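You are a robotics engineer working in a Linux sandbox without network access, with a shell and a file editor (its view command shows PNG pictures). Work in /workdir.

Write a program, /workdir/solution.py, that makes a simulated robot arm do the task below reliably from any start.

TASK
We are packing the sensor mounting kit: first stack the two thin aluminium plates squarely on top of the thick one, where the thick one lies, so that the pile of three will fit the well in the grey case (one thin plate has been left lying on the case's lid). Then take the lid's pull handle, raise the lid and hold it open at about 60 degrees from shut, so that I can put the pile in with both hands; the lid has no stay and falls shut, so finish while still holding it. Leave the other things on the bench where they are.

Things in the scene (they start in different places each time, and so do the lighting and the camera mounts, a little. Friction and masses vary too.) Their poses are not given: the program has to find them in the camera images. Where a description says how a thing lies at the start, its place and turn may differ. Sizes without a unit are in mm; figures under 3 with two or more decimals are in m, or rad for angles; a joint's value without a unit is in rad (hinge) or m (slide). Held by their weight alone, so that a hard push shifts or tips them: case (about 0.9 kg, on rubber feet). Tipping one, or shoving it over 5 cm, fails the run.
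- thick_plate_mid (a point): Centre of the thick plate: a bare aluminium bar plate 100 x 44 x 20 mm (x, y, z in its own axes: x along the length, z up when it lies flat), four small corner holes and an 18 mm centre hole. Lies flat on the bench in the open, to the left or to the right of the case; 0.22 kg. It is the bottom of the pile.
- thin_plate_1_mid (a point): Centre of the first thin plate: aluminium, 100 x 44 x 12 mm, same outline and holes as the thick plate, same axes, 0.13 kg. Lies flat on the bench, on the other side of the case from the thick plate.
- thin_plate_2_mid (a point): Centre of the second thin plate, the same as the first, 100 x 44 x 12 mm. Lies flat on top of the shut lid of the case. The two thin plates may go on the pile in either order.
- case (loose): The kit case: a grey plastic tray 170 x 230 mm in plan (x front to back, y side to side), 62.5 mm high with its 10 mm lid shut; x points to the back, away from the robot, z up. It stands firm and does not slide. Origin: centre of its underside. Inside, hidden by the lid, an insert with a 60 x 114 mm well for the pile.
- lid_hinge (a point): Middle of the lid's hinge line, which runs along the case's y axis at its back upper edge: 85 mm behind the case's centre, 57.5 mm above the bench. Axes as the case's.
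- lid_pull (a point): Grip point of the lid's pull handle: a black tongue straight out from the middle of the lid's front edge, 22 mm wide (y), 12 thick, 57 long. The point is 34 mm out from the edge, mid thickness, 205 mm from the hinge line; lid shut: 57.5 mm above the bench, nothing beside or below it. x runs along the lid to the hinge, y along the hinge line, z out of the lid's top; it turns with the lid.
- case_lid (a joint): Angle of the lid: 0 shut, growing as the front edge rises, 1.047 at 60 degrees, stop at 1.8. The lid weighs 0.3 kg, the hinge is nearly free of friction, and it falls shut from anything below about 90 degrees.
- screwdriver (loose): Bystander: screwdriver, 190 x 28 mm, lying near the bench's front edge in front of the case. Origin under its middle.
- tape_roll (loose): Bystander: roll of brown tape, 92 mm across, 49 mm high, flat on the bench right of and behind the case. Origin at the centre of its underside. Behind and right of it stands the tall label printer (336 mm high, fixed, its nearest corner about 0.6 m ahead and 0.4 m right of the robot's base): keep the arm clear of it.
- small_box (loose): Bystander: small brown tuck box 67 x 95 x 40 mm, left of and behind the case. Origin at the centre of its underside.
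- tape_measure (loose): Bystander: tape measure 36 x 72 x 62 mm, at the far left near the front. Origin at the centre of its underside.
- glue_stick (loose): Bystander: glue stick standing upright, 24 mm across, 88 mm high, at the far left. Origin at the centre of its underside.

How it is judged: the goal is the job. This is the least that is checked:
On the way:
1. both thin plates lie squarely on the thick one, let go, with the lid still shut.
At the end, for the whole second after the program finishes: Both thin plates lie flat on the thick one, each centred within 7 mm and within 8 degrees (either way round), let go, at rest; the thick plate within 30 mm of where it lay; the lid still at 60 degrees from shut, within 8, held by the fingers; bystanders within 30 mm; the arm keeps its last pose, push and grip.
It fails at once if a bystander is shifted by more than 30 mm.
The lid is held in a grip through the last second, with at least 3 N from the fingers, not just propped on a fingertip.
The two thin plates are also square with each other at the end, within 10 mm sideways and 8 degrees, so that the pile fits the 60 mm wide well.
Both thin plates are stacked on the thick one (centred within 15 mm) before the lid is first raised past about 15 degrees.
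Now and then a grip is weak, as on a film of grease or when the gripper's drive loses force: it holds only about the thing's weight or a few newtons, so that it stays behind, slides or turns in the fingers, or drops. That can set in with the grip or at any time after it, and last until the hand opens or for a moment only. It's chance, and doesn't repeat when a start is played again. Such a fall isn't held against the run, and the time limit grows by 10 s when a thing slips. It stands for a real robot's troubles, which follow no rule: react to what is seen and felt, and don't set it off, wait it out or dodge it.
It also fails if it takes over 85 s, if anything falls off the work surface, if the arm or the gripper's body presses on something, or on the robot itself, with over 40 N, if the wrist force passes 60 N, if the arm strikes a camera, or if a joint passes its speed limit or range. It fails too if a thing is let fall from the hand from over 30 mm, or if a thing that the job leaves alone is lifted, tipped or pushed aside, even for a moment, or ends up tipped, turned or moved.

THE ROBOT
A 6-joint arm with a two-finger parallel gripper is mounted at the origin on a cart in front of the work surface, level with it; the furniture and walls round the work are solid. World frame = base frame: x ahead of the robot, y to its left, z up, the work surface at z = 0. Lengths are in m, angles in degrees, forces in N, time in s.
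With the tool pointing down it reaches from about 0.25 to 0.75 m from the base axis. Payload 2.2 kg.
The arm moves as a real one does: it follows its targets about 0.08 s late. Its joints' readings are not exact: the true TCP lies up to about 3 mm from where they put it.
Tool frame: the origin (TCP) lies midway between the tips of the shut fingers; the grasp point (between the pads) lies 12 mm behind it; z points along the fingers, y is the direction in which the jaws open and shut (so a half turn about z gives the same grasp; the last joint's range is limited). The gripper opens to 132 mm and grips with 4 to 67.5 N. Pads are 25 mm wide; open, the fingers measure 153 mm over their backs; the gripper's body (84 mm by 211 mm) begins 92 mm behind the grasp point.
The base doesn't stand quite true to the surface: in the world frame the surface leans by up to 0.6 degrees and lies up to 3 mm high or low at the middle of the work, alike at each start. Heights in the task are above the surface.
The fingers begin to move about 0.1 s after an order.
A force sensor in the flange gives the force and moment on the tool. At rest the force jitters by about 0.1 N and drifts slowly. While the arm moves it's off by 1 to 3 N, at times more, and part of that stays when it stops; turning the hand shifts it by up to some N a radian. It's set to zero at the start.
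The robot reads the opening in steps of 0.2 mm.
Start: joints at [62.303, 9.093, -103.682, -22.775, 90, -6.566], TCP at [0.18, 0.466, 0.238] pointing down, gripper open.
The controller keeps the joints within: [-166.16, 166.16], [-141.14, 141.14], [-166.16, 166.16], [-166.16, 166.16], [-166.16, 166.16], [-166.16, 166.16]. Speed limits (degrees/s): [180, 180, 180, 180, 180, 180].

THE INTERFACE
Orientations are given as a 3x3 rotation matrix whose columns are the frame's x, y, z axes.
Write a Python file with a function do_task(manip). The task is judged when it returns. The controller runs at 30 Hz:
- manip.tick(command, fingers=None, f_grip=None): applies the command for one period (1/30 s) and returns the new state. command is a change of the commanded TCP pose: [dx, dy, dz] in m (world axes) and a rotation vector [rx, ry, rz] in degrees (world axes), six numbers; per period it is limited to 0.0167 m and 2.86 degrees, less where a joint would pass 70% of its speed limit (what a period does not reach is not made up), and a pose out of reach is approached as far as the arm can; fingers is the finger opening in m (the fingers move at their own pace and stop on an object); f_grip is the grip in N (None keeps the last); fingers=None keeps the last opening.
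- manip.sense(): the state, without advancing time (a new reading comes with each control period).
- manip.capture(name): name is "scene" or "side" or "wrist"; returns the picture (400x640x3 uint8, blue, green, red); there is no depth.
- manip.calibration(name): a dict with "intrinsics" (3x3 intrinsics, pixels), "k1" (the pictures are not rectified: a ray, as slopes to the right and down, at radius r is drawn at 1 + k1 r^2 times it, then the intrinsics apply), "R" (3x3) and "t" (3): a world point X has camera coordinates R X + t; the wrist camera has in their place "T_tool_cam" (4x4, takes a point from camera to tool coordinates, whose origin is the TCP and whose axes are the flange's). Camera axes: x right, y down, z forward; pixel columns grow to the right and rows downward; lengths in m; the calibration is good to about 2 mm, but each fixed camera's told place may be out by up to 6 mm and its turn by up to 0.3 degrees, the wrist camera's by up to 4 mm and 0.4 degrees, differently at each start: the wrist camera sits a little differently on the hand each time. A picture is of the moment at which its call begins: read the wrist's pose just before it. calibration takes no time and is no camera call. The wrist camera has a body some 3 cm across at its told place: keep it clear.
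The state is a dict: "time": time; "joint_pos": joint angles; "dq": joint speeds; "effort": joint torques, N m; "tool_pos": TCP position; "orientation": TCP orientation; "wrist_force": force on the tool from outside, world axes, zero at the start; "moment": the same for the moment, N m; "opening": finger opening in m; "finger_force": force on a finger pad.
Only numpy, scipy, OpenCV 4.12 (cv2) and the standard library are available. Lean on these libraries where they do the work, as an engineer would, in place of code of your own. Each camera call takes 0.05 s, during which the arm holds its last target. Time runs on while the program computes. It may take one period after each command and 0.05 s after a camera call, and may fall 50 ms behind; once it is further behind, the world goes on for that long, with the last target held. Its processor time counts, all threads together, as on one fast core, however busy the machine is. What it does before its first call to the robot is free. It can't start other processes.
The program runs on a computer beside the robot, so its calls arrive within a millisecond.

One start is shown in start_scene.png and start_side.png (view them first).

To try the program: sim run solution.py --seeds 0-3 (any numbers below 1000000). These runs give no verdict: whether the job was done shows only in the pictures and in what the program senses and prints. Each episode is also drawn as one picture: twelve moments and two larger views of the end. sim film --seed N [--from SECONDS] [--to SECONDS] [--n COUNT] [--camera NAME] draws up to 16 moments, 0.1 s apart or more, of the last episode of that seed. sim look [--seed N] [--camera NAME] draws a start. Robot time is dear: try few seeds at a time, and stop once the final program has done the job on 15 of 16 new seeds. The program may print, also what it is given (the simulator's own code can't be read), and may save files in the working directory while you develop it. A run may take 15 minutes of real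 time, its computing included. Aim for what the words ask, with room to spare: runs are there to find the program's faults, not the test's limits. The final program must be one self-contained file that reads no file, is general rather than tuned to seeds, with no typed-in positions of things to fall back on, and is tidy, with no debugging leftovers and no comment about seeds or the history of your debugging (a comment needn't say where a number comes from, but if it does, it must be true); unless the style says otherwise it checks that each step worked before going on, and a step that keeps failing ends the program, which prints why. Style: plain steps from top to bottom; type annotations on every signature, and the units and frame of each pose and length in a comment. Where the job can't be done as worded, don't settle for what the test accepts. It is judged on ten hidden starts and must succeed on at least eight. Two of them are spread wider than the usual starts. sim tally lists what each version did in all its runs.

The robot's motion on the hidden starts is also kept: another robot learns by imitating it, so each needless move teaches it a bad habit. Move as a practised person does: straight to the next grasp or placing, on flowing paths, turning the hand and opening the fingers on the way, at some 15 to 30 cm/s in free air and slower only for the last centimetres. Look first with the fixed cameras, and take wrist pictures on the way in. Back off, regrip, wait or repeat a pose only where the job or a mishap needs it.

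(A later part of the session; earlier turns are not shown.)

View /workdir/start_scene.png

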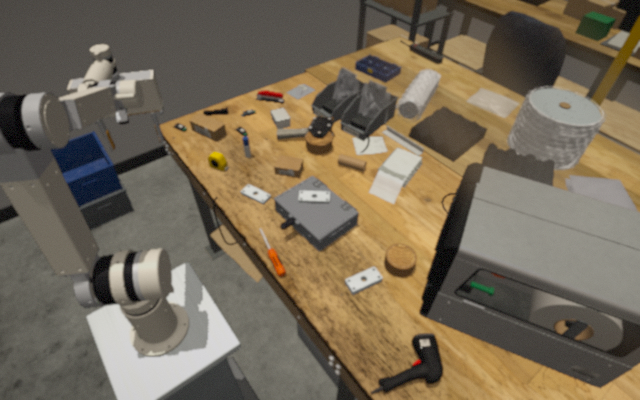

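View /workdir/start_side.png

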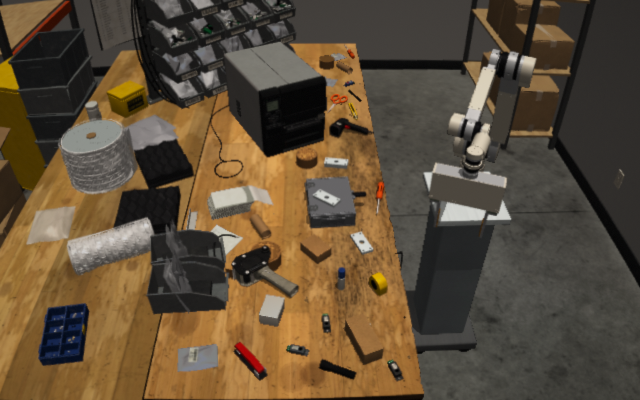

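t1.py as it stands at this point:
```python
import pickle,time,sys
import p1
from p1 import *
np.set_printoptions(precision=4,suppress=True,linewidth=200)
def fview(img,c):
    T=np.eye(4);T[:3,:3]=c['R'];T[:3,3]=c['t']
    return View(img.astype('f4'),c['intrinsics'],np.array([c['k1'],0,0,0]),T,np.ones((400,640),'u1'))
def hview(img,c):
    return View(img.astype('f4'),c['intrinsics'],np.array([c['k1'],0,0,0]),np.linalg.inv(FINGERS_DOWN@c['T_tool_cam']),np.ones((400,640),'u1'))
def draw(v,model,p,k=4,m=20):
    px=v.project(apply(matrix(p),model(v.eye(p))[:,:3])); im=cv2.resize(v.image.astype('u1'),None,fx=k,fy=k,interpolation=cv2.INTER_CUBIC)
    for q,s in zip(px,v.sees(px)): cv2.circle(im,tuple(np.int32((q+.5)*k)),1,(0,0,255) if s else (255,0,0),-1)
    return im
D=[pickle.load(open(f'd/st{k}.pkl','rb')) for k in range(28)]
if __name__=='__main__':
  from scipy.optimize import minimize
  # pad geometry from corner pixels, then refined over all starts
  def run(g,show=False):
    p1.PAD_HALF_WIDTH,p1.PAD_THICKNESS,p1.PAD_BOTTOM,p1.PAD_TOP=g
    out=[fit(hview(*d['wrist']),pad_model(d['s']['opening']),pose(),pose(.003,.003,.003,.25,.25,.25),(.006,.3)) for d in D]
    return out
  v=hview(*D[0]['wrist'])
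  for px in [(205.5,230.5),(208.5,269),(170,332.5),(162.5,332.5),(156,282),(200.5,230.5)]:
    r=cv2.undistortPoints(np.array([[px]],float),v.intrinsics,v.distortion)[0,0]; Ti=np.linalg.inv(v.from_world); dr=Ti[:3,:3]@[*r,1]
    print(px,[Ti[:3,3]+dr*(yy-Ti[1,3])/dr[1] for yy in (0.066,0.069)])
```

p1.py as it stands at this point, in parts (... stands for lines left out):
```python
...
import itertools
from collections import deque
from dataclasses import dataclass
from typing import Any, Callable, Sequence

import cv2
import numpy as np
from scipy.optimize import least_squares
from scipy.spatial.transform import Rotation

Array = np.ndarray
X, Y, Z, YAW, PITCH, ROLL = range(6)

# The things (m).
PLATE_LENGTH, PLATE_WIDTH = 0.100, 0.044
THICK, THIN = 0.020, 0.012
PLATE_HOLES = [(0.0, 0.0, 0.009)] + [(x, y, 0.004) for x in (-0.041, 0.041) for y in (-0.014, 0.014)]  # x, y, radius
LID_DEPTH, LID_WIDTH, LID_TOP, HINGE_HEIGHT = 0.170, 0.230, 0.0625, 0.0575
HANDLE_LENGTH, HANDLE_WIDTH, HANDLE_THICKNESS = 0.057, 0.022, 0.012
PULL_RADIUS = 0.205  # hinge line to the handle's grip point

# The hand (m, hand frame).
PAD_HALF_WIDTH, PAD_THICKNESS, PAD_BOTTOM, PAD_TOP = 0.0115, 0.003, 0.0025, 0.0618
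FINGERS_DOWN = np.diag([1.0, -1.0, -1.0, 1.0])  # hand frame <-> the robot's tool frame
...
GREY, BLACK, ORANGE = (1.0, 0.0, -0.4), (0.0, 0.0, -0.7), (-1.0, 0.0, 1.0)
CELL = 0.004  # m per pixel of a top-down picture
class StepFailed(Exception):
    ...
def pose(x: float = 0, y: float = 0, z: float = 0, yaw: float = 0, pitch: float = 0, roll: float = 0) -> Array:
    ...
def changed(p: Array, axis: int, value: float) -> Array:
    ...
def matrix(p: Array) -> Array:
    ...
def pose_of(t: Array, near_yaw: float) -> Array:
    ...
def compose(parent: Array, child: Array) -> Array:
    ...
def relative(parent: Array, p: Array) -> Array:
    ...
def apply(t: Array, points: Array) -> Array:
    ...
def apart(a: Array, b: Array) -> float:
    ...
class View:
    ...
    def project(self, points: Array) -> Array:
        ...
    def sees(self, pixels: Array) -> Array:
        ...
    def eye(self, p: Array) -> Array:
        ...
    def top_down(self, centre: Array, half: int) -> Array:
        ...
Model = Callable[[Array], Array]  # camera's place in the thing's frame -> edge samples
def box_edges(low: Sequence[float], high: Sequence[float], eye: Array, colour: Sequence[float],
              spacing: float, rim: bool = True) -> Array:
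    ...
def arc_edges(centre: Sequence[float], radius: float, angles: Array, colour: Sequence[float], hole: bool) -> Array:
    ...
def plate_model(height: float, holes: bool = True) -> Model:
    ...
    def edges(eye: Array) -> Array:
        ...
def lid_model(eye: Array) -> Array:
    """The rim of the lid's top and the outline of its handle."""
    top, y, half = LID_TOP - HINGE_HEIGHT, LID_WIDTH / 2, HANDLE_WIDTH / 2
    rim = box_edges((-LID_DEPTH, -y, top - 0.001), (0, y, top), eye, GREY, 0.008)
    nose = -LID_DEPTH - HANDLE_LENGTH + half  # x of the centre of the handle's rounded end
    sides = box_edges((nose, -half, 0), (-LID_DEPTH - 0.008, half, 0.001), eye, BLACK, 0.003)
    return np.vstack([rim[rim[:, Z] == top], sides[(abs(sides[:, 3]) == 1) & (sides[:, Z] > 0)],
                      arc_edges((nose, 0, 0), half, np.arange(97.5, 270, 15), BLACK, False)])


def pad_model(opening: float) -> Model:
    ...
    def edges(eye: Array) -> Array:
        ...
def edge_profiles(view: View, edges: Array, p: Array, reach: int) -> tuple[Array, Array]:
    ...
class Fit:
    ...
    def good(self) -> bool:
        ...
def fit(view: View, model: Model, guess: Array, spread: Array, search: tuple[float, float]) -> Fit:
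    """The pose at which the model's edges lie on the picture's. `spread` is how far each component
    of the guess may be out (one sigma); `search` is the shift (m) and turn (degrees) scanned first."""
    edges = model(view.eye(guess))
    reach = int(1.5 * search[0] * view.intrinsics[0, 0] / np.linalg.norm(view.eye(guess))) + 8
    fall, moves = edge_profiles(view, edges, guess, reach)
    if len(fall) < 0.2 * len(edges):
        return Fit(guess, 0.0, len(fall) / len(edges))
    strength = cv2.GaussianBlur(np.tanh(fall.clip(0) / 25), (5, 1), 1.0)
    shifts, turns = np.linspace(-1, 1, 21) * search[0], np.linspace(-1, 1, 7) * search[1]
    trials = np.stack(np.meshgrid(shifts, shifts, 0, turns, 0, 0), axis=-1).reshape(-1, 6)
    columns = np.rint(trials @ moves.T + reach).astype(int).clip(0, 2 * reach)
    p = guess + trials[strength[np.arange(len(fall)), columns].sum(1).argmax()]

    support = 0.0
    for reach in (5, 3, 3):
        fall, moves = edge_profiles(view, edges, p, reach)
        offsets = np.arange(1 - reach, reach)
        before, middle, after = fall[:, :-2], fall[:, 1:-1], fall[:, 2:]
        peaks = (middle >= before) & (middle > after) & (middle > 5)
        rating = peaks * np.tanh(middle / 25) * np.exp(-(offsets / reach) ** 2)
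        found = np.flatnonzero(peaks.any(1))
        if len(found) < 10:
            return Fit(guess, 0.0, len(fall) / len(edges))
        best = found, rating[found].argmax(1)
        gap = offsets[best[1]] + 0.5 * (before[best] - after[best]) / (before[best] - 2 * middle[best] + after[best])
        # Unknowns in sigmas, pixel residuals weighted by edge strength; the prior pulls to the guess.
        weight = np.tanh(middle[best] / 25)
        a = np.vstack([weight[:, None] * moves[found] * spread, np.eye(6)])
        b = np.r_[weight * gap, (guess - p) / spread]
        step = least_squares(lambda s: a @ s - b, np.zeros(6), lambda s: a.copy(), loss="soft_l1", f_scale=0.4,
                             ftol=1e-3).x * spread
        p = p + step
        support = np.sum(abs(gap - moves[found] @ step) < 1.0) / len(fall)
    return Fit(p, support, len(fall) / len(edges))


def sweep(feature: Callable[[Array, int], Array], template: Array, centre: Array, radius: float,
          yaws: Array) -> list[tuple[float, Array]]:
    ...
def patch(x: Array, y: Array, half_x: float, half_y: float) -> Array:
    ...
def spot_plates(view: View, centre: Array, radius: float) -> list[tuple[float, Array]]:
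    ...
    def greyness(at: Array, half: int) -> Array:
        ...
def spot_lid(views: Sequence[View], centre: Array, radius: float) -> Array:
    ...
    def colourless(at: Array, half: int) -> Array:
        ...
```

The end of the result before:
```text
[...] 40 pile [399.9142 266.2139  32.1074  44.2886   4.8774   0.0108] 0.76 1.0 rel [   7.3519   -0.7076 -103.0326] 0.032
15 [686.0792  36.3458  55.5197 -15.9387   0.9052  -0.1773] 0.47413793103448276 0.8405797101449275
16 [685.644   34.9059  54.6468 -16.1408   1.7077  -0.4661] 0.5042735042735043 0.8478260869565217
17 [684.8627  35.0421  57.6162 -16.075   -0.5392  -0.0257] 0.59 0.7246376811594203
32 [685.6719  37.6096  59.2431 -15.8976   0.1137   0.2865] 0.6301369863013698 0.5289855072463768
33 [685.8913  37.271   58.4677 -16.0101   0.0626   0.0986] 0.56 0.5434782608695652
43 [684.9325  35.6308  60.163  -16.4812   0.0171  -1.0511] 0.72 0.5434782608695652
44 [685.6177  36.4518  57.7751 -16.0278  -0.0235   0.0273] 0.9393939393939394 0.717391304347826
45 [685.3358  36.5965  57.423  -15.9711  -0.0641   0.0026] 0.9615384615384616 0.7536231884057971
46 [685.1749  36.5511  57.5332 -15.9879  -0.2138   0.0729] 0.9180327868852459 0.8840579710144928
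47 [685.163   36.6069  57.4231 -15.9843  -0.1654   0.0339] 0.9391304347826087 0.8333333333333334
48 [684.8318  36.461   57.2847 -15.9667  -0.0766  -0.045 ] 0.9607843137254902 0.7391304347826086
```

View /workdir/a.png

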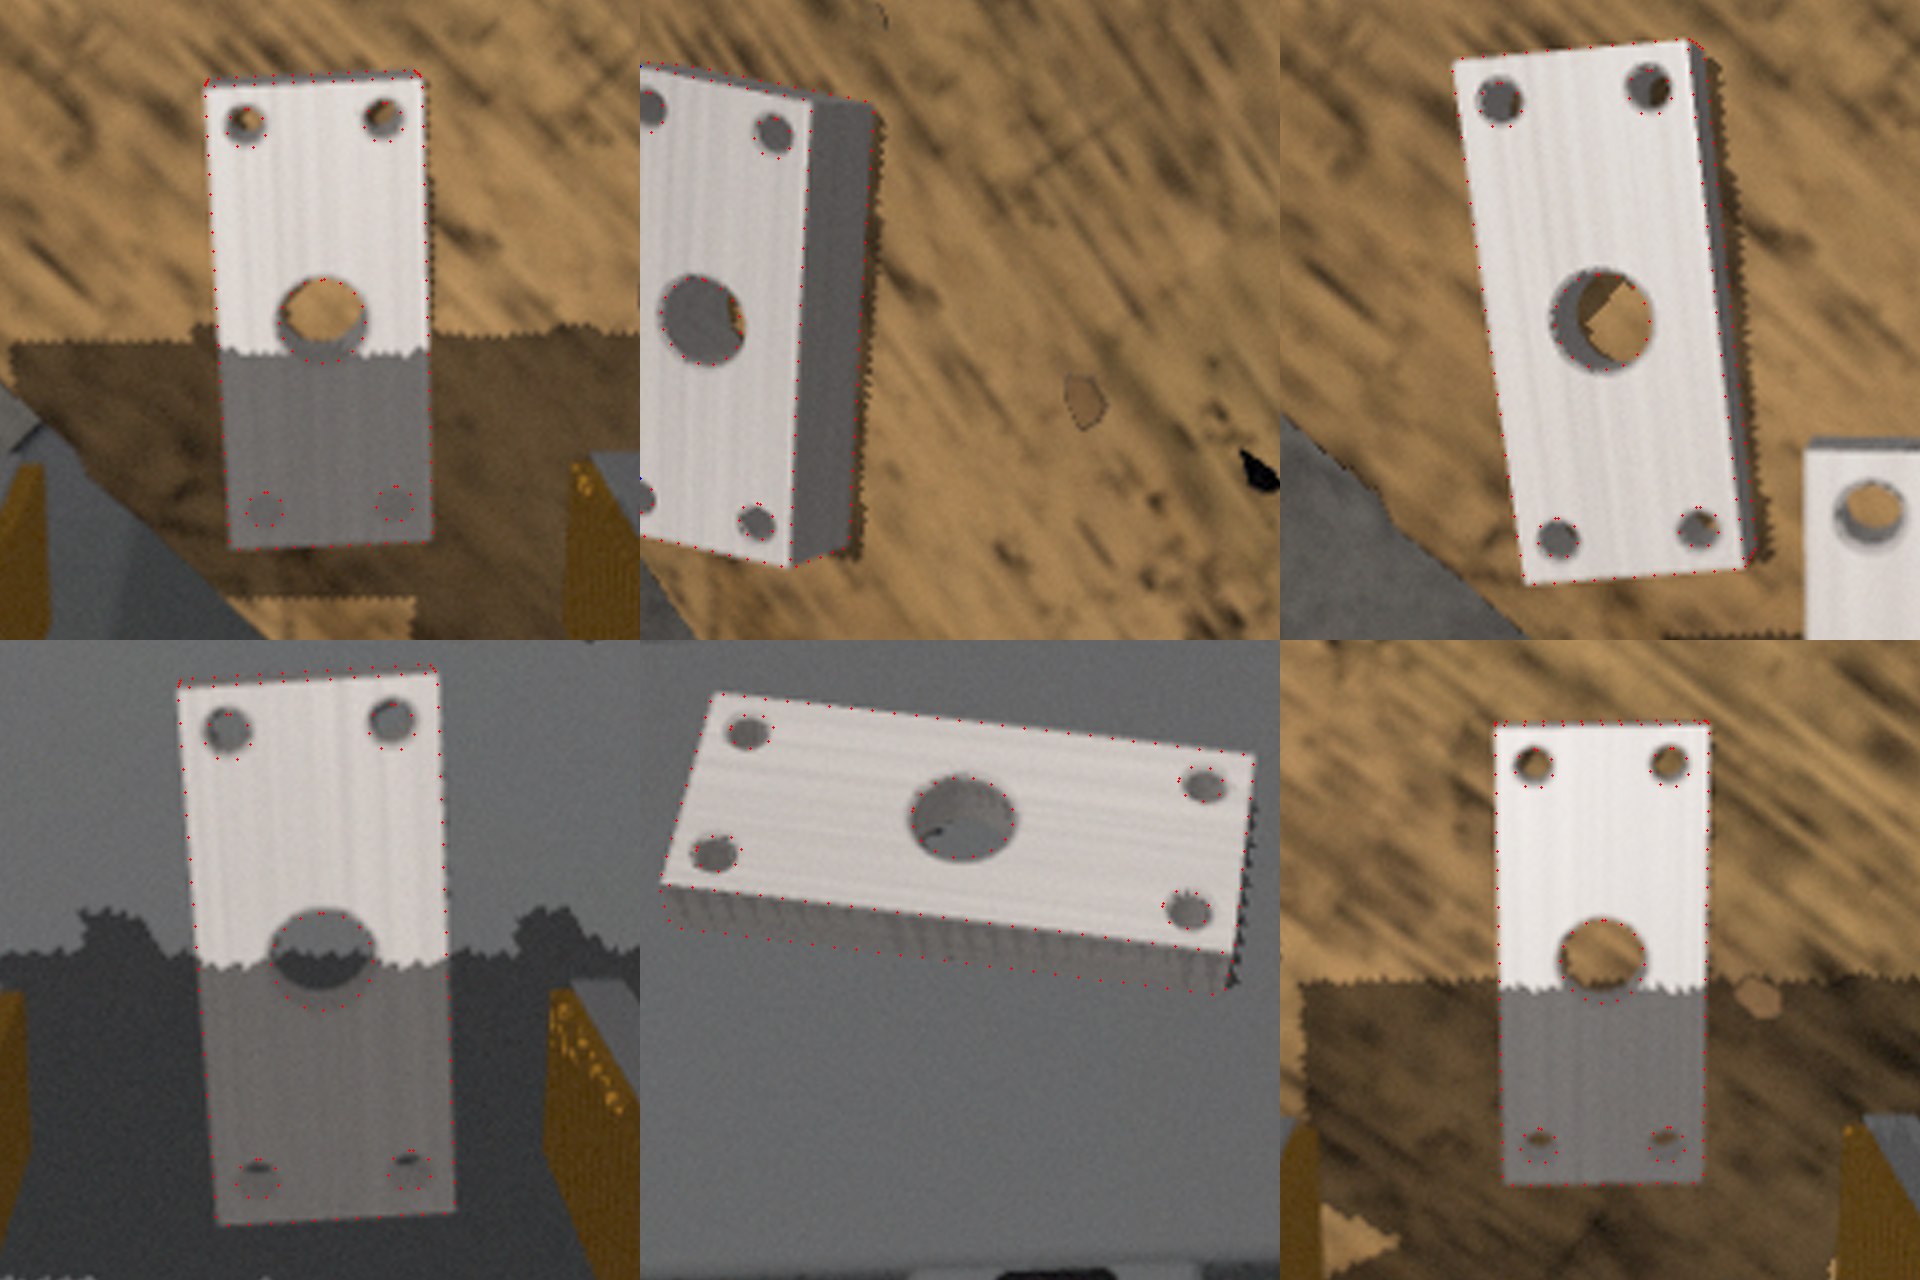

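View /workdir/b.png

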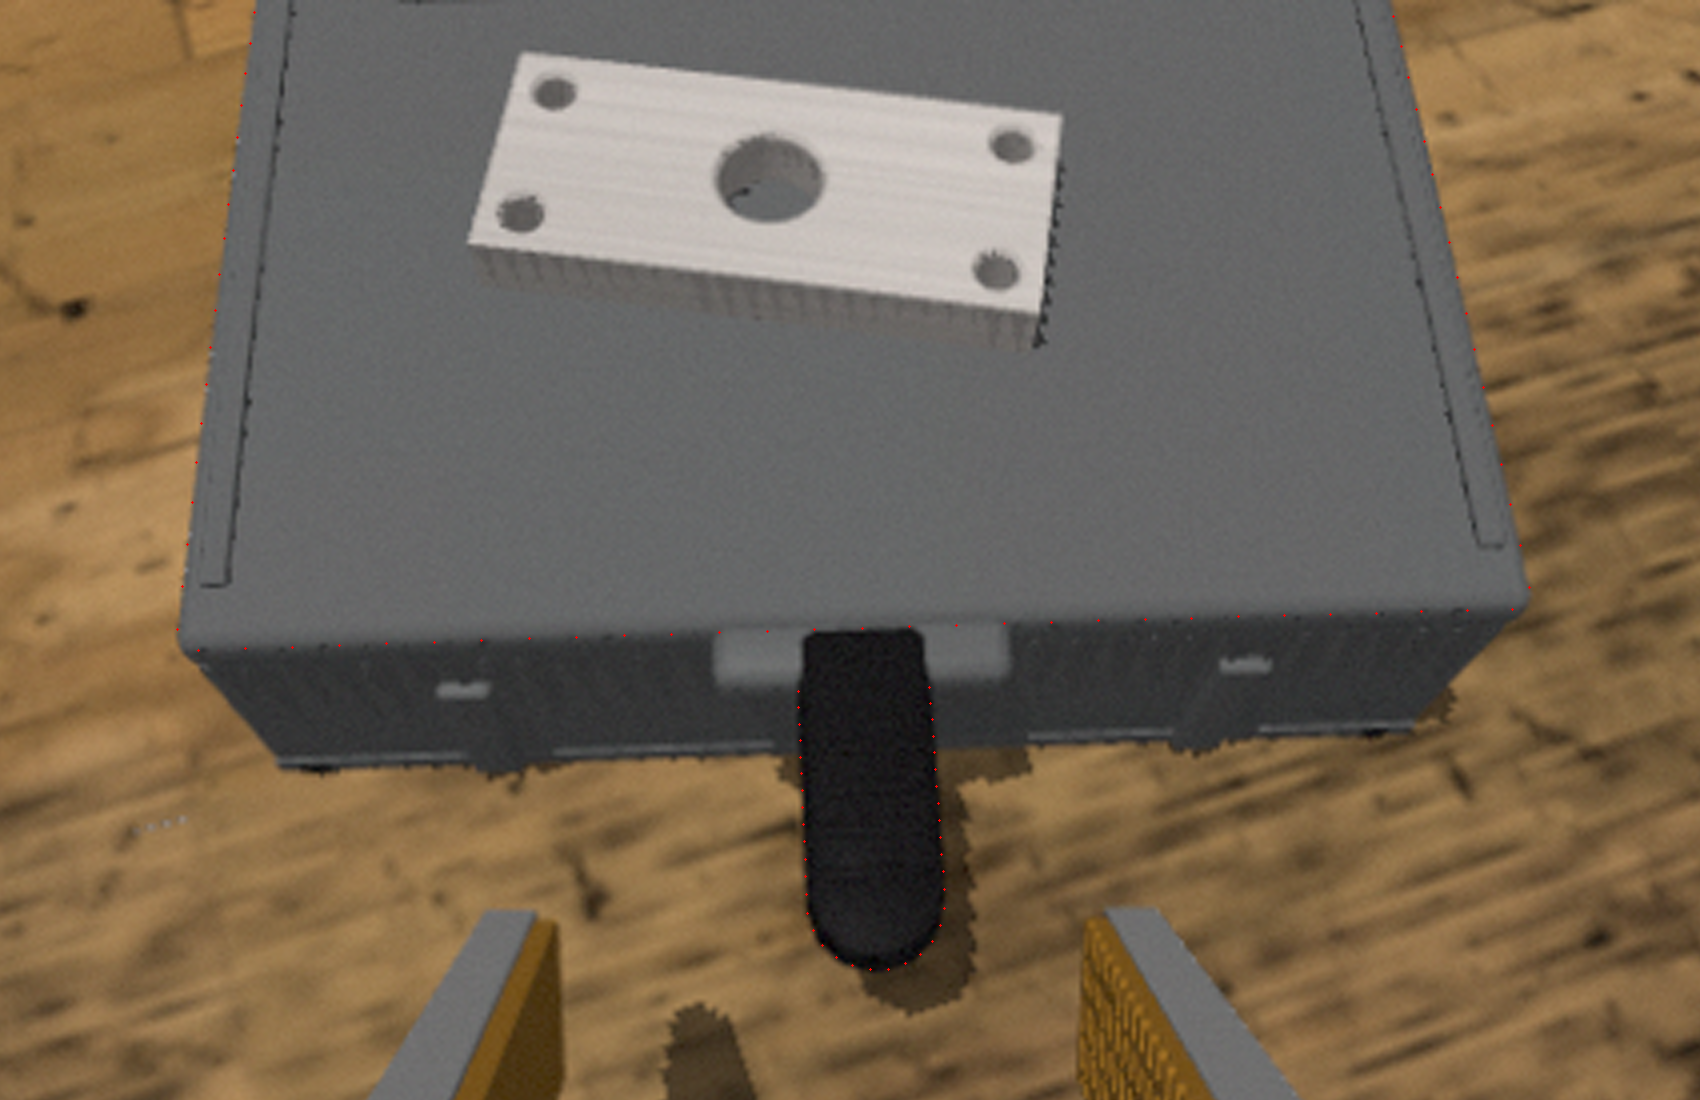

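```bash
cd /workdir; python3 - <<'E'
s=open('p1.py').read()
a=s.index("        # Unknowns in sigmas"); b=s.index("        p = p + step")
s=s[:a]+'''        # Reweighted least squares in units of `spread`, with a prior that pulls towards the guess.
        step = np.zeros(6)
        for scale in (3.0, 1.0, 0.6):  # pixels
            weight = np.tanh(middle[best] / 25) / np.hypot(1, (gap - moves[found] @ step) / scale)
            step = spread * np.linalg.lstsq(np.vstack([weight[:, None] * moves[found] * spread, np.eye(6)]),
                                            np.r_[weight * gap, (guess - p) / spread], rcond=None)[0]
'''+s[b:]
s=s.replace("from scipy.optimize import least_squares\n","").replace("(-0.041, 0.041)","(-0.042, 0.042)")
s=s.replace("top, y, half = LID_TOP - HINGE_HEIGHT, LID_WIDTH / 2, HANDLE_WIDTH / 2","top = LID_TOP - HINGE_HEIGHT - 0.002  # the rim is rounded, so it shows a little below the top\n    y, half = LID_WIDTH / 2, HANDLE_WIDTH / 2")
open('p1.py','w').write(s)
E
OMP_NUM_THREADS=1 python3 t3.py | cut -c1-130
cat > t4.py <<'E'
from t1 import *
cv2.setNumThreads(1)
np.set_printoptions(precision=1,suppress=True,linewidth=250)
S=[1e3,1e3,1e3,1,1,1]
for k,d in enumerate(D):
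    V=[fview(*d[n]) for n in ('scene','side')]; t=time.time()
    lid=spot_lid(V,pose(.58,0),.2); t1=time.time()-t
    lf=[fit(v,lid_model,lid,pose(.01,.01,.0003,3,.01,.01),(.015,4)) for v in V]
    c=compose(lid,pose(-.085)); 
    R=[]
    for cen,r in ((pose(.48,.3,.016),.2),(pose(.48,-.27,.016),.2),(changed(c,Z,.0745),.12)):
        m=[spot_plates(v,cen,r) for v in V]; m=[[x for x in mm if r<.15 or apart(x[1],c)>.16] for mm in m]
        R.append(m)
    t2=time.time()-t
    print(k,round(t1,2),round(t2,2),'lid',(lid*S)[[0,1,3]],*[f'{((f.pose-lid)*S)[[0,1,3]]} {f.support:.2f}' for f in lf])
    dy=[]
    for m,hs in zip(R,([(.012,.012),(.02,.02)],)*2+([(.0745,.012)],)):
        g=max(m[0][:1]+m[1][:1],key=lambda x:x[0])[1]
        sec=[max([x[0] for x in mm if apart(x[1],g)>.04]+[0]) for mm in m]
        line=f'   {(g*S)[[0,1,3]]} sc {[round(mm[0][0],2) if mm else 0 for mm in m]} 2nd {np.round(max(sec),2)}'
        dd=[]
        for z,h in hs:
            F=[fit(v,plate_model(h,False),changed(g,Z,z),pose(.02,.02,.0003,6,.01,.01),(.025,9)) for v in V]
            line+=f' | {((F[0].pose-F[1].pose)*S)[[0,1,3]]} {F[0].support:.2f} {F[1].support:.2f}'; dd.append((F[0].pose-F[1].pose)[1]*1e3)
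        print(line); dy.append(dd)
    print('      leftthick',np.std([dy[0][1],dy[1][0],dy[2][0]]).round(1),'rightthick',np.std([dy[0][0],dy[1][1],dy[2][0]]).round(1))
E
OMP_NUM_THREADS=1 python3 t4.py
```

```text
Fit(pose=array([-0.002 , -0.0015,  0.0005,  0.1911,  0.0241,  0.2143]), support=np.float64(1.0), seen=1.0)
2 mv [399.4537 259.3971  20.667   47.2404   0.1329  -0.0377] 0.98 1.0 rel [ -38.1801 -170.5665 -177.5056] 0.064
3 mv [399.62   258.6853  20.8062  47.3861   0.1324  -0.0329] 0.75 1.0 rel [ -14.7951 -100.8766 -156.2292] 0.04
4 mv [399.5301 258.1856  21.2674  47.3265   0.1283  -0.203 ] 0.77 1.0 rel [  -4.9483  -40.2534 -134.9756] 0.027
5 mv [399.5244 257.7136  20.9839  47.3778   0.1188  -0.0064] 0.86 1.0 rel [  -1.8243   -7.8799 -120.9262] 0.021
6 L14 [399.5201 257.6948  21.059   47.3929   0.1052  -0.0009] 0.88 1.0 rel [  -1.3892   -5.5972 -119.2629] 0.024
7 mv [399.5574 257.6349  21.0363  47.3891   0.0907  -0.0043] 0.87 1.0 rel [  -6.3297   -4.0285 -112.3747] 0.025
8 mv [399.5576 257.5736  20.9567  47.3886   0.0353  -0.0076] 0.85 1.0 rel [ -4.9423  -4.5567 -75.1967] 0.018
9 mv [399.5124 257.4229  20.6308  47.3867   0.0287  -0.0117] 0.81 1.0 rel [ -3.6546  -5.0936 -43.8384] 0.02
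10 L6 [399.5161 257.4316  20.6693  47.3745   0.0253  -0.0226] 0.78 1.0 rel [ -2.877   -5.3458 -39.839 ] 0.025
11 L0 [399.424  257.1603  20.5014  47.3872   0.0076  -0.0207] 0.75 0.86 rel [-2.8094 -5.5823 20.8463] 0.02
16 C14 [398.6694 255.3821  20.6394  47.4625   0.0865  -0.0206] 0.95 0.77 rel [  49.608   262.7005 -120.3472] 0.019
32 mv [399.1104 256.7749  21.5474  47.4135   0.0141   0.0113] 0.95 1.0 rel [  91.8688  112.8663 -104.913 ] 0.023
33 mv [399.3475 257.1399  21.5809  47.4263   0.0041  -0.019 ] 0.94 1.0 rel [  59.5322   70.0595 -104.1757] 0.029
14 mv [604.9684  72.089   76.8521  63.5279   0.0134  -0.0332] 0.53 1.0 rel [-18.3625 -82.8213 -62.6855] 0.03
15 mv [604.6887  71.6666  76.8717  63.461    0.0476  -0.0042] 0.7 1.0 rel [-10.3055 -16.3465 -65.0184] 0.025
16 C14 [604.6261  71.5885  76.8492  63.4789   0.0431  -0.0032] 0.72 1.0 rel [ -7.0813  -7.4637 -64.1741] 0.019
17 C0 [604.6164  71.4326  76.5042  63.4874  -0.0248  -0.0098] 0.72 0.89 rel [-6.6084 -6.5262 12.3728] 0.023
47 H13 [603.518   73.1841  77.593   63.4401   0.1141  -0.0772] 0.8 1.0 rel [ 106.0277    8.3661 -140.4953] 0.027
48 H9 [603.563   73.0154  77.1223  63.4691   0.0626  -0.112 ] 0.75 1.0 rel [115.2967   7.4793 -95.3175] 0.024
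20 mv [ 444.9533 -170.5304   15.91     38.3095   -0.0273   -0.1353] 0.56 0.89 rel [-107.735   -29.0307 -125.3593] 0.02
21 mv [ 440.3705 -174.2309   15.1168   37.9163    0.0312   -0.018 ] 0.88 1.0 rel [ -32.9098  -17.7224 -125.8001] 0.021
22 R14 [ 440.1314 -174.3739   15.2521   37.8929    0.1047   -0.0074] 0.91 1.0 rel [   1.9809   -7.2316 -125.6584] 0.019
23 R0 [ 439.8116 -174.5314   14.6528   37.8889   -0.0023   -0.0382] 0.79 1.0 rel [ 1.7736 -7.0765 12.7878] 0.021
24 Rg [ 435.0358 -168.0352   16.0043   36.5097    0.0715   -0.0159] 0.83 1.0 rel [ 2.4426  0.0647 12.5082] 0.017
39 placed [399.6812 265.642   32.2076  44.0608   0.1378  -0.0198] 0.56 1.0 rel [ 2.8352  0.0749 12.8535] 0.02
40 pile [399.6595 266.0968  33.1544  44.1548   0.2171  -0.0166] 0.63 1.0 rel [   7.0807   -0.6079 -101.9879] 0.017
15 [686.2018  37.5672  58.48   -15.7212   0.1897  -0.0874] 0.5338983050847458 0.855072463768116
16 [685.1671  35.0428  58.8082 -16.0521   0.2319  -0.1609] 0.5042735042735043 0.8478260869565217
17 [684.8819  35.2214  58.9705 -16.2369  -0.32     0.0732] 0.48 0.7246376811594203
32 [685.5759  37.723   61.0604 -15.9809   0.0999   0.0616] 0.6575342465753424 0.5289855072463768
33 [685.7125  36.9325  60.0892 -16.1498   0.0423   0.0138] 0.5066666666666667 0.5434782608695652
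43 [685.5476  36.4553  60.266  -16.1673   0.0328  -0.0271] 0.6447368421052632 0.5507246376811594
44 [685.34    36.3743  59.4373 -16.1622   0.0317   0.0136] 0.8787878787878788 0.717391304347826
45 [685.1239  36.7264  59.299  -16.0099  -0.037   -0.0114] 0.9519230769230769 0.7536231884057971
46 [684.9277  36.6773  59.4507 -16.0221  -0.1588   0.1013] 0.8780487804878049 0.8913043478260869
47 [684.8867  36.7367  59.3668 -16.0182  -0.1317   0.0701] 0.9137931034482759 0.8405797101449275
48 [684.5781  36.5819  59.2238 -15.9984  -0.0532  -0.0446] 0.9313725490196079 0.7391304347826086
0 0.1 0.29 lid [675.6  37.6 -20. ] [ 8.6 -1.4  3.6] 0.96 [3.6 6.9 2.8] 0.95
   [394.1 264.3  48. ] sc [0.9, 0.91] 2nd 0.61 | [ 6.5  3.5 -1.2] 0.68 0.91 | [ 1.9 -7.1 -0.6] 0.79 0.96
   [ 435.1 -174.1   36. ] sc [0.95, 0.9] 2nd 0.58 | [  3.2 -11.6  -0.9] 0.79 0.73 | [ -1.9 -25.8  -1.3] 0.78 0.47
   [600.3  82.5  60. ] sc [0.94, 0.94] 2nd 0.56 | [  4.2 -10.2  -1. ] 0.89 0.71
      leftthick 1.9 rightthick 12.0
1 0.08 0.27 lid [669.8 -36.9 -20. ] [11.   5.4  2.8] 0.92 [ 3.7 -3.6  1.7] 0.91
   [531.6 347.1 156. ] sc [0.88, 0.91] 2nd 0.59 | [5.4 3.8 0.4] 0.78 0.81 | [  0.5 -11.6   0.1] 0.57 0.59
   [ 502.3 -266.5  144. ] sc [0.89, 0.86] 2nd 0.55 | [10.  20.  -0.5] 0.68 0.79 | [7.5 9.5 1.3] 0.76 0.90
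   [558.3  33.5  60. ] sc [0.89, 0.89] 2nd 0.56 | [ 6.2  7.5 -1.4] 0.84 0.79
      leftthick 13.0 rightthick 2.4
2 0.1 0.3 lid [577.8 215.2  25. ] [-4.8 20.4 -3.6] 0.09 [-1.7  3.7 -1.3] 0.13
   [409.  331.5 168. ] sc [0.89, 0.91] 2nd 0.6 | [ 2.8 17.1 -0. ] 0.85 0.79 | [-0.4  2.9  1. ] 1.00 1.00
   [ 451.3 -319.6   72. ] sc [0.95, 0.92] 2nd 0.58 | [ 5.  20.3  0.4] 0.79 0.89 | [ 0.5  4.7 -0.6] 0.59 0.90
   [388.4 142.9  84. ] sc [0.6, 0.55] 2nd 0.59 | [-58.3   8.7  18.4] 0.14 0.44
      leftthick 7.2 rightthick 5.2
3 0.09 0.29 lid [ 617.5 -224.9  -25. ] [-12.9  -3.3   3.1] 0.12 [17.9 -6.7  2.2] 0.06
   [392. 244.   0.] sc [0.88, 0.78] 2nd 0.63 | [-12.4   2.6   0.1] 0.68 0.84 | [-15.5 -12.2   1.3] 0.94 0.97
   [ 631.6 -364.5   24. ] sc [0.47, 0.57] 2nd 0.52 | [  8.2 -18.2  -4. ] 0.34 0.28 | [  6.1 -13.9  -4.9] 0.39 0.26
   [ 508.4 -205.     0. ] sc [0.62, 0.82] 2nd 0.62 | [-0.6  3.7  4.5] 0.00 0.81
      leftthick 9.2 rightthick 8.0
4 0.09 0.26 lid [ 740.2 -222.   -50. ] [-9.3 -3.8  2.8] 0.12 [-0.6 21.9 -3.3] 0.12
   [403.3 242.  144. ] sc [0.9, 0.93] 2nd 0.58 | [ 2.2 10.8 -1.4] 0.69 0.83 | [-3.3 -4.4  1. ] 0.94 0.93
   [ 494.8 -262.8   12. ] sc [0.93, 0.91] 2nd 0.61 | [ 0.5 -0.9  1.3] 0.85 0.78 | [ -3.7 -16.5   2.2] 0.68 0.72
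   [ 798.4 -116.4   84. ] sc [0.66, 0.68] 2nd 0.66 | [-20.   30.4   1.6] 0.32 0.45
      leftthick 15.7 rightthick 19.2
5 0.08 0.26 lid [678.9 -28.7  -5. ] [5.8 5.3 2.5] 0.98 [ 1.6 -0.7  1.3] 0.78
   [535.2 276.4 120. ] sc [0.87, 0.89] 2nd 0.58 | [ 5.6 12.7 -0.8] 0.73 0.88 | [1.3 0.8 1.3] 0.89 0.96
   [ 554.4 -215.9   36. ] sc [0.96, 0.75] 2nd 0.64 | [5.2 4.2 1.8] 0.83 0.54 | [  1.  -10.4   3. ] 0.74 0.56
   [606.8  16.9 156. ] sc [0.88, 0.91] 2nd 0.75 | [4.6 5.7 1.6] 0.76 0.71
      leftthick 2.0 rightthick 9.7
6 0.09 0.23 lid [686.2   2.5  10. ] [-1.7 -6.3 -1.1] 0.97 [ 5.1 -2.4 -1.3] 0.80
   [433.2 275.9  36. ] sc [0.92, 0.94] 2nd 0.58 | [-8.8 -3.3 -0.4] 0.77 0.79 | [-13.9 -19.8  -0.3] 0.52 0.70
   [ 472. -286.    0.] sc [0.92, 0.89] 2nd 0.59 | [-2.9  7.1 -0.1] 0.73 0.81 | [-5.6 -3.9 -0. ] 0.68 1.00
   [613.8 -65.5  48. ] sc [0.93, 0.9] 2nd 0.56 | [-5.2 -1.  -0.7] 0.89 0.71
      leftthick 11.3 rightthick 1.3
7 0.08 0.25 lid [653.4  32.  -25. ] [0.2 1.5 1.2] 0.94 [ 5.4 -0.1  0.9] 0.90
   [483.8 378.5  12. ] sc [0.91, 0.92] 2nd 0.65 | [-4.1 -0.1  0.3] 0.72 0.80 | [ -8.7 -17.7   0.5] 0.43 0.70
   [ 493.1 -290.5  132. ] sc [0.94, 0.91] 2nd 0.62 | [-0.8 20.7  1.1] 0.67 0.72 | [-6.9  4.9  0.7] 0.72 0.89
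   [578. 111. 156.] sc [0.9, 0.89] 2nd 0.69 | [-5.6  2.1 -0.3] 0.78 0.71
      leftthick 15.7 rightthick 2.1
8 0.08 0.24 lid [641.3  15.5 -25. ] [-4.1 -3.2 -1. ] 0.93 [15.  -6.7 -1.3] 0.78
   [571.1 334.1 120. ] sc [0.89, 0.84] 2nd 0.6 | [-20.   -4.2   0.9] 0.79 0.67 | [-23.7 -17.4   1. ] 0.47 0.51
   [ 446.4 -331.2   48. ] sc [0.92, 0.8] 2nd 0.59 | [-20.8  10.   -0.2] 0.69 0.76 | [-20.3   4.9  -0.2] 0.93 0.81
   [530.6  75.1  84. ] sc [0.89, 0.86] 2nd 0.55 | [-20.   -1.1  -0.4] 0.88 0.89
      leftthick 11.2 rightthick 3.8
9 0.11 0.33 lid [651.7  98.4  20. ] [ 3.4 -5.3  0.8] 0.96 [-2.1 -0.8  0.9] 0.86
   [469.3 341.9  48. ] sc [0.89, 0.91] 2nd 0.59 | [ 3.6 -5.3 -0.7] 0.78 0.77 | [  0.3 -18.2  -0.9] 0.61 0.59
   [ 426.8 -227.5   48. ] sc [0.91, 0.87] 2nd 0.56 | [ 2.9  0.7 -1.1] 0.63 0.92 | [ 1.6 -6.5 -0.8] 0.80 0.93
   [590.4  52.3 156. ] sc [0.89, 0.91] 2nd 0.55 | [ 5.6 -4.3 -0.2] 0.77 0.73
      leftthick 8.0 rightthick 0.9
10 0.09 0.26 lid [641.7  47.4  10. ] [-3.8 -6.   3.4] 0.96 [3.3 5.7 3.2] 0.82
   [468.2 431.5  60. ] sc [0.92, 0.93] 2nd 0.58 | [ 0.3  7.7 -1.6] 0.71 0.92 | [-5.7 -8.  -1.8] 0.99 0.85
   [ 521.9 -226.9  132. ] sc [0.93, 0.89] 2nd 0.65 | [ -7.  -13.5   0.9] 0.67 0.75 | [-11.5 -29.1   1.4] 0.51 0.65
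   [597.6  77.1  96. ] sc [0.82, 0.9] 2nd 0.59 | [ 0.3 -8.7  0.9] 0.66 0.89
      leftthick 2.4 rightthick 15.1
11 0.09 0.27 lid [662.6  67.4  10. ] [ 7.6 10.1  0.4] 0.96 [-3.6 -9.2 -0.1] 0.89
   [387.5 262.1  96. ] sc [0.91, 0.94] 2nd 0.59 | [15.4 24.8  0.2] 0.76 0.92 | [12.5 11.4  0.3] 0.76 0.96
   [ 405. -296.   60.] sc [0.93, 0.93] 2nd 0.61 | [13.  23.8 -1.2] 0.84 0.90 | [ 8.4  8.  -2.1] 0.76 0.68
   [553.7  43.2  84. ] sc [0.94, 0.91] 2nd 0.57 | [12.7 18.5 -0.4] 0.81 0.85
      leftthick 5.1 rightthick 7.0
12 0.09 0.27 lid [ 629.8 -177.    -5. ] [-9.9  0.1  0.5] 0.19 [-10.4 -15.3  -2.6] 0.22
   [533.5 356.3  12. ] sc [0.9, 0.93] 2nd 0.88 | [-1.6 -3.6 -0.2] 0.70 0.79 | [ -5.5 -21.1   1.4] 0.48 0.79
   [ 480.9 -323.4  168. ] sc [0.93, 0.88] 2nd 0.56 | [ 1.  16.  -0.7] 0.70 0.85 | [-1.8  5.2 -0.5] 0.67 1.00
   [ 487.7 -247.4  168. ] sc [0.53, 0.89] 2nd 0.53 | [24.  -4.2  0.4] 0.11 0.95
      leftthick 15.2 rightthick 4.3
13 0.09 0.26 lid [655.8  62.8   5. ] [ 3.4  0.3 -1.8] 0.97 [-2.4 -5.9 -2.1] 0.88
   [481.9 328.8 120. ] sc [0.92, 0.95] 2nd 0.59 | [6.8 4.1 0.7] 0.73 0.85 | [  2.5 -12.1   0.5] 0.42 0.64
   [ 602.8 -174.4   12. ] sc [0.92, 0.89] 2nd 0.65 | [ 9.4 18.5  1.5] 0.72 0.95 | [6.3 8.2 0.9] 0.75 0.97
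   [565.1  39.6  24. ] sc [0.93, 0.92] 2nd 0.57 | [6.4 8.1 1.1] 0.89 0.72
      leftthick 12.7 rightthick 1.9
14 0.1 0.28 lid [673.    8.3  10. ] [-3.8  5.8  1.4] 0.96 [ 3.4 -4.5  1.2] 0.85
   [531.6 292.3  24. ] sc [0.92, 0.93] 2nd 0.54 | [-8.9  8.8  0.6] 0.73 0.74 | [-12.7  -8.    2.1] 0.45 0.67
   [ 503.6 -236.7  156. ] sc [0.88, 0.86] 2nd 0.56 | [-5.3 21.   0.2] 0.50 0.82 | [-7.9  9.8  1. ] 0.71 0.93
   [585.1  18.8  48. ] sc [0.93, 0.93] 2nd 0.56 | [-7.5 11.1  0.4] 0.87 0.68
      leftthick 12.0 rightthick 0.9
15 0.09 0.26 lid [ 544.3 -234.2  -60. ] [12.4 -6.3 -0.2] 0.14 [ 1.3  8.1 -1.9] 0.20
   [437.8 235.8 108. ] sc [0.92, 0.91] 2nd 0.56 | [ 8.1 -4.7  0.5] 0.69 0.91 | [  3.6 -21.9   0.6] 0.44 0.70
   [ 518.1 -366.5   84. ] sc [0.6, 0.56] 2nd 0.56 | [  4.  -31.7  -1.9] 0.24 0.11 | [ -4.1 -39.2   0.1] 0.27 0.21
   [ 513.8 -272.6    0. ] sc [0.95, 0.87] 2nd 0.87 | [11.9  1.7 -3.1] 0.82 0.19
      leftthick 14.0 rightthick 18.0
16 0.11 0.28 lid [678.3  38.8  15. ] [1.8 9.9 1.4] 0.97 [ -1.8 -10.2   1.2] 0.84
   [391.1 386.8 132. ] sc [0.89, 0.89] 2nd 0.62 | [ 1.7 12.2  1.1] 0.76 0.76 | [-4.4 -5.   6.9] 0.50 0.56
   [ 446.3 -302.5   24. ] sc [0.93, 0.85] 2nd 0.62 | [ 5.5 30.6  2.1] 0.63 0.83 | [ 5.3 22.4 -0.1] 0.87 0.93
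   [578.4  17.8  60. ] sc [0.95, 0.92] 2nd 0.56 | [ 3.3 20.2 -0.5] 0.90 0.69
      leftthick 14.9 rightthick 4.4
17 0.08 0.25 lid [686.1 115.7  25. ] [ 2.3  1.6 -1.1] 0.97 [ 4.2 -9.4 -1.2] 0.92
   [480. 300. 132.] sc [0.93, 0.94] 2nd 0.59 | [-0.6  9.4 -0.1] 0.78 0.79 | [-7.  -7.6 -0.8] 0.55 0.70
   [ 390.9 -232.4   60. ] sc [0.92, 0.9] 2nd 0.6 | [ 0.7 26.5 -1.3] 0.85 0.95 | [-3.  13.4 -1.6] 0.81 0.98
   [598.1  74.9  24. ] sc [0.92, 0.89] 2nd 0.58 | [ 1.  14.4  1.5] 0.78 0.69
      leftthick 14.1 rightthick 2.2
18 0.09 0.28 lid [ 709.  -231.5  -60. ] [ 3.1 -0.6 -0.7] 0.14 [-0.1  0.  -0. ] 0.09
   [558.9 390.4  12. ] sc [0.92, 0.9] 2nd 0.56 | [  3.4 -10.7  -0.3] 0.73 0.76 | [ -0.5 -26.    1.7] 0.44 0.66
   [ 423.8 -348.6  120. ] sc [0.93, 0.89] 2nd 0.62 | [ 4.4 -0.2  2.3] 0.81 0.89 | [  1.8 -11.    1.2] 0.79 0.94
   [ 706.6 -104.1   36. ] sc [0.53, 0.59] 2nd 0.53 | [ 1.4  4.2 -0.2] 0.00 0.14
      leftthick 13.3 rightthick 7.1
19 0.09 0.27 lid [661.1 -81.2 -35. ] [-3.4 -6.1 -2.8] 0.85 [14.1 -4.8 -3.3] 0.93
   [525.8 323.  168. ] sc [0.9, 0.92] 2nd 0.53 | [-20.1  -4.3   0.1] 0.81 0.79 | [-23.8 -19.5  -1.6] 0.59 0.66
   [ 472.3 -361.    24. ] sc [0.91, 0.86] 2nd 0.59 | [-14.4  10.8   3.3] 0.72 0.82 | [-16.5   0.6   1.2] 0.86 0.92
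   [615.5 -28.8 108. ] sc [0.94, 0.88] 2nd 0.56 | [-17.1   0.9   1.1] 0.76 0.92
      leftthick 12.6 rightthick 2.4
20 0.09 0.28 lid [685.7 -51.1 -10. ] [-2.7  4.1  1.1] 0.79 [ 1.9 -8.6  0.4] 0.78
   [447.2 223.5  12. ] sc [0.76, 0.88] 2nd 0.61 | [-5.4 12.5 -0. ] 0.37 0.81 | [-5.4  5.   0.2] 0.61 1.00
   [ 468.1 -268.7   84. ] sc [0.89, 0.91] 2nd 0.55 | [-6.5  9.7 -0.5] 0.59 0.86 | [-9.6 -3.2 -0.7] 0.67 0.83
   [603.3 -40.2 108. ] sc [0.9, 0.9] 2nd 0.6 | [-3.4  9.8  1.4] 0.71 0.89
      leftthick 2.3 rightthick 6.8
21 0.09 0.27 lid [633.5  10.7 -30. ] [13.   4.6  1.9] 0.88 [-1.4 -2.9  1.3] 0.91
   [546.6 405.8 108. ] sc [0.87, 0.9] 2nd 0.61 | [19.2 26.1  0.3] 0.73 0.85 | [13.6 10.4 -0.7] 0.56 0.76
   [ 520.2 -303.2  108. ] sc [0.94, 0.91] 2nd 0.65 | [16.5  3.3  1.2] 0.70 0.90 | [ 12.  -12.4   2.1] 0.58 0.70
   [526.7  67.7  60. ] sc [0.92, 0.88] 2nd 0.56 | [12.6  6.7 -0.6] 0.89 0.71
      leftthick 2.9 rightthick 15.7
22 0.09 0.28 lid [700.2  14.5   5. ] [-2.  -4.8 -0. ] 0.94 [ 2.4 -3.2 -0.2] 0.81
   [580. 340.   0.] sc [0.92, 0.93] 2nd 0.59 | [-3.  -3.3 -0.7] 0.77 0.79 | [ -7.7 -20.1   0.1] 0.50 0.79
   [ 412.3 -353.8   36. ] sc [0.95, 0.89] 2nd 0.63 | [ 1.4 13.5 -0. ] 0.76 0.96 | [-3.3  1.9  0. ] 0.83 0.97
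   [612.7  23.4  24. ] sc [0.94, 0.93] 2nd 0.56 | [-2.9  0.2  0.8] 0.88 0.74
      leftthick 13.8 rightthick 2.1
23 0.09 0.28 lid [ 628.4 -209.2  -20. ] [ 1.6 20.1 -4.8] 0.14 [ 5.3 -6.6  1.8] 0.12
   [501.  364.7  72. ] sc [0.9, 0.89] 2nd 0.56 | [-3.1 -0.1  0.7] 0.84 0.87 | [ -7.1 -14.5   0.3] 0.78 0.78
   [ 436. -318.    0.] sc [0.9, 0.69] 2nd 0.54 | [-2.5  2.  -0.6] 0.46 0.49 | [-3.   2.5 -0.5] 0.69 0.70
   [ 448.5 -232.1    0. ] sc [0.58, 0.68] 2nd 0.58 | [-0.2 -4.5  3.5] 0.00 0.50
      leftthick 6.8 rightthick 2.9
24 0.08 0.24 lid [711. -46.  10.] [-1.1  1.9 -2. ] 0.95 [  9.3 -12.1  -2.1] 0.86
   [594.  222.6 120. ] sc [0.92, 0.93] 2nd 0.59 | [-7.1 19.6  0.7] 0.94 0.87 | [-10.7   7.2   1.1] 0.86 0.86
   [ 476.2 -343.4  132. ] sc [0.91, 0.9] 2nd 0.65 | [-6.8 21.4  1.3] 0.75 0.77 | [-11.4   6.5   1.7] 0.56 0.61
   [ 623.2 -110.7   24. ] sc [0.89, 0.88] 2nd 0.56 | [-9.1 21.7 -0.2] 0.88 0.71
      leftthick 6.8 rightthick 6.8
25 0.08 0.24 lid [691.7 163.7 -20. ] [0. 0. 0.] 0.00 [-4.1 -7.7  2.3] 0.07
   [499.  442.8  84. ] sc [0.88, 0.9] 2nd 0.51 | [ 3.2 -2.7 -0.6] 0.71 0.90 | [  0.8 -17.7  -0.8] 0.81 1.00
   [ 527.2 -319.    72. ] sc [0.92, 0.89] 2nd 0.89 | [ 0.7 -9.1 -1. ] 0.68 0.92 | [ -3.5 -23.6  -2.6] 0.59 0.75
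   [577.3 100.6  96. ] sc [0.62, 0.58] 2nd 0.58 | [-25.4  18.   -3.9] 0.26 0.54
      leftthick 15.2 rightthick 17.0
26 0.09 0.27 lid [673.5  48.   25. ] [-3.9  0.6  1. ] 0.96 [4.4 1.2 0.9] 0.91
   [467.1 399.4  36. ] sc [0.91, 0.94] 2nd 0.6 | [-9.8 -2.7 -0.1] 0.73 0.79 | [-14.7 -18.9  -0.5] 0.46 0.67
   [ 402.7 -249.1   72. ] sc [0.93, 0.93] 2nd 0.67 | [-4.2 12.1 -0.8] 0.77 0.92 | [-7.3  0.3 -0.9] 0.66 1.00
   [554.9 -11.9 120. ] sc [0.95, 0.9] 2nd 0.58 | [-4.3  2.6  3.7] 0.79 0.72
      leftthick 13.0 rightthick 2.2
27 0.09 0.27 lid [ 603.5 -264.7  -60. ] [-8.6 -7.9  1.2] 0.15 [ 6.  10.9 -2.7] 0.18
   [423.5 281.4 156. ] sc [0.9, 0.91] 2nd 0.58 | [ 9.1 -6.9  0.1] 0.76 0.76 | [  3.8 -23.8  -0.2] 0.56 0.78
   [ 518.5 -362.5   84. ] sc [0.63, 0.57] 2nd 0.57 | [ 6.5 -4.4  0.8] 0.24 0.21 | [ 2.8 -4.1  0.6] 0.28 0.21
   [ 454.3 -189.2   12. ] sc [0.94, 0.56] 2nd 0.56 | [ 1.5  2.4 -3.9] 0.76 0.00
      leftthick 11.1 rightthick 3.9
```

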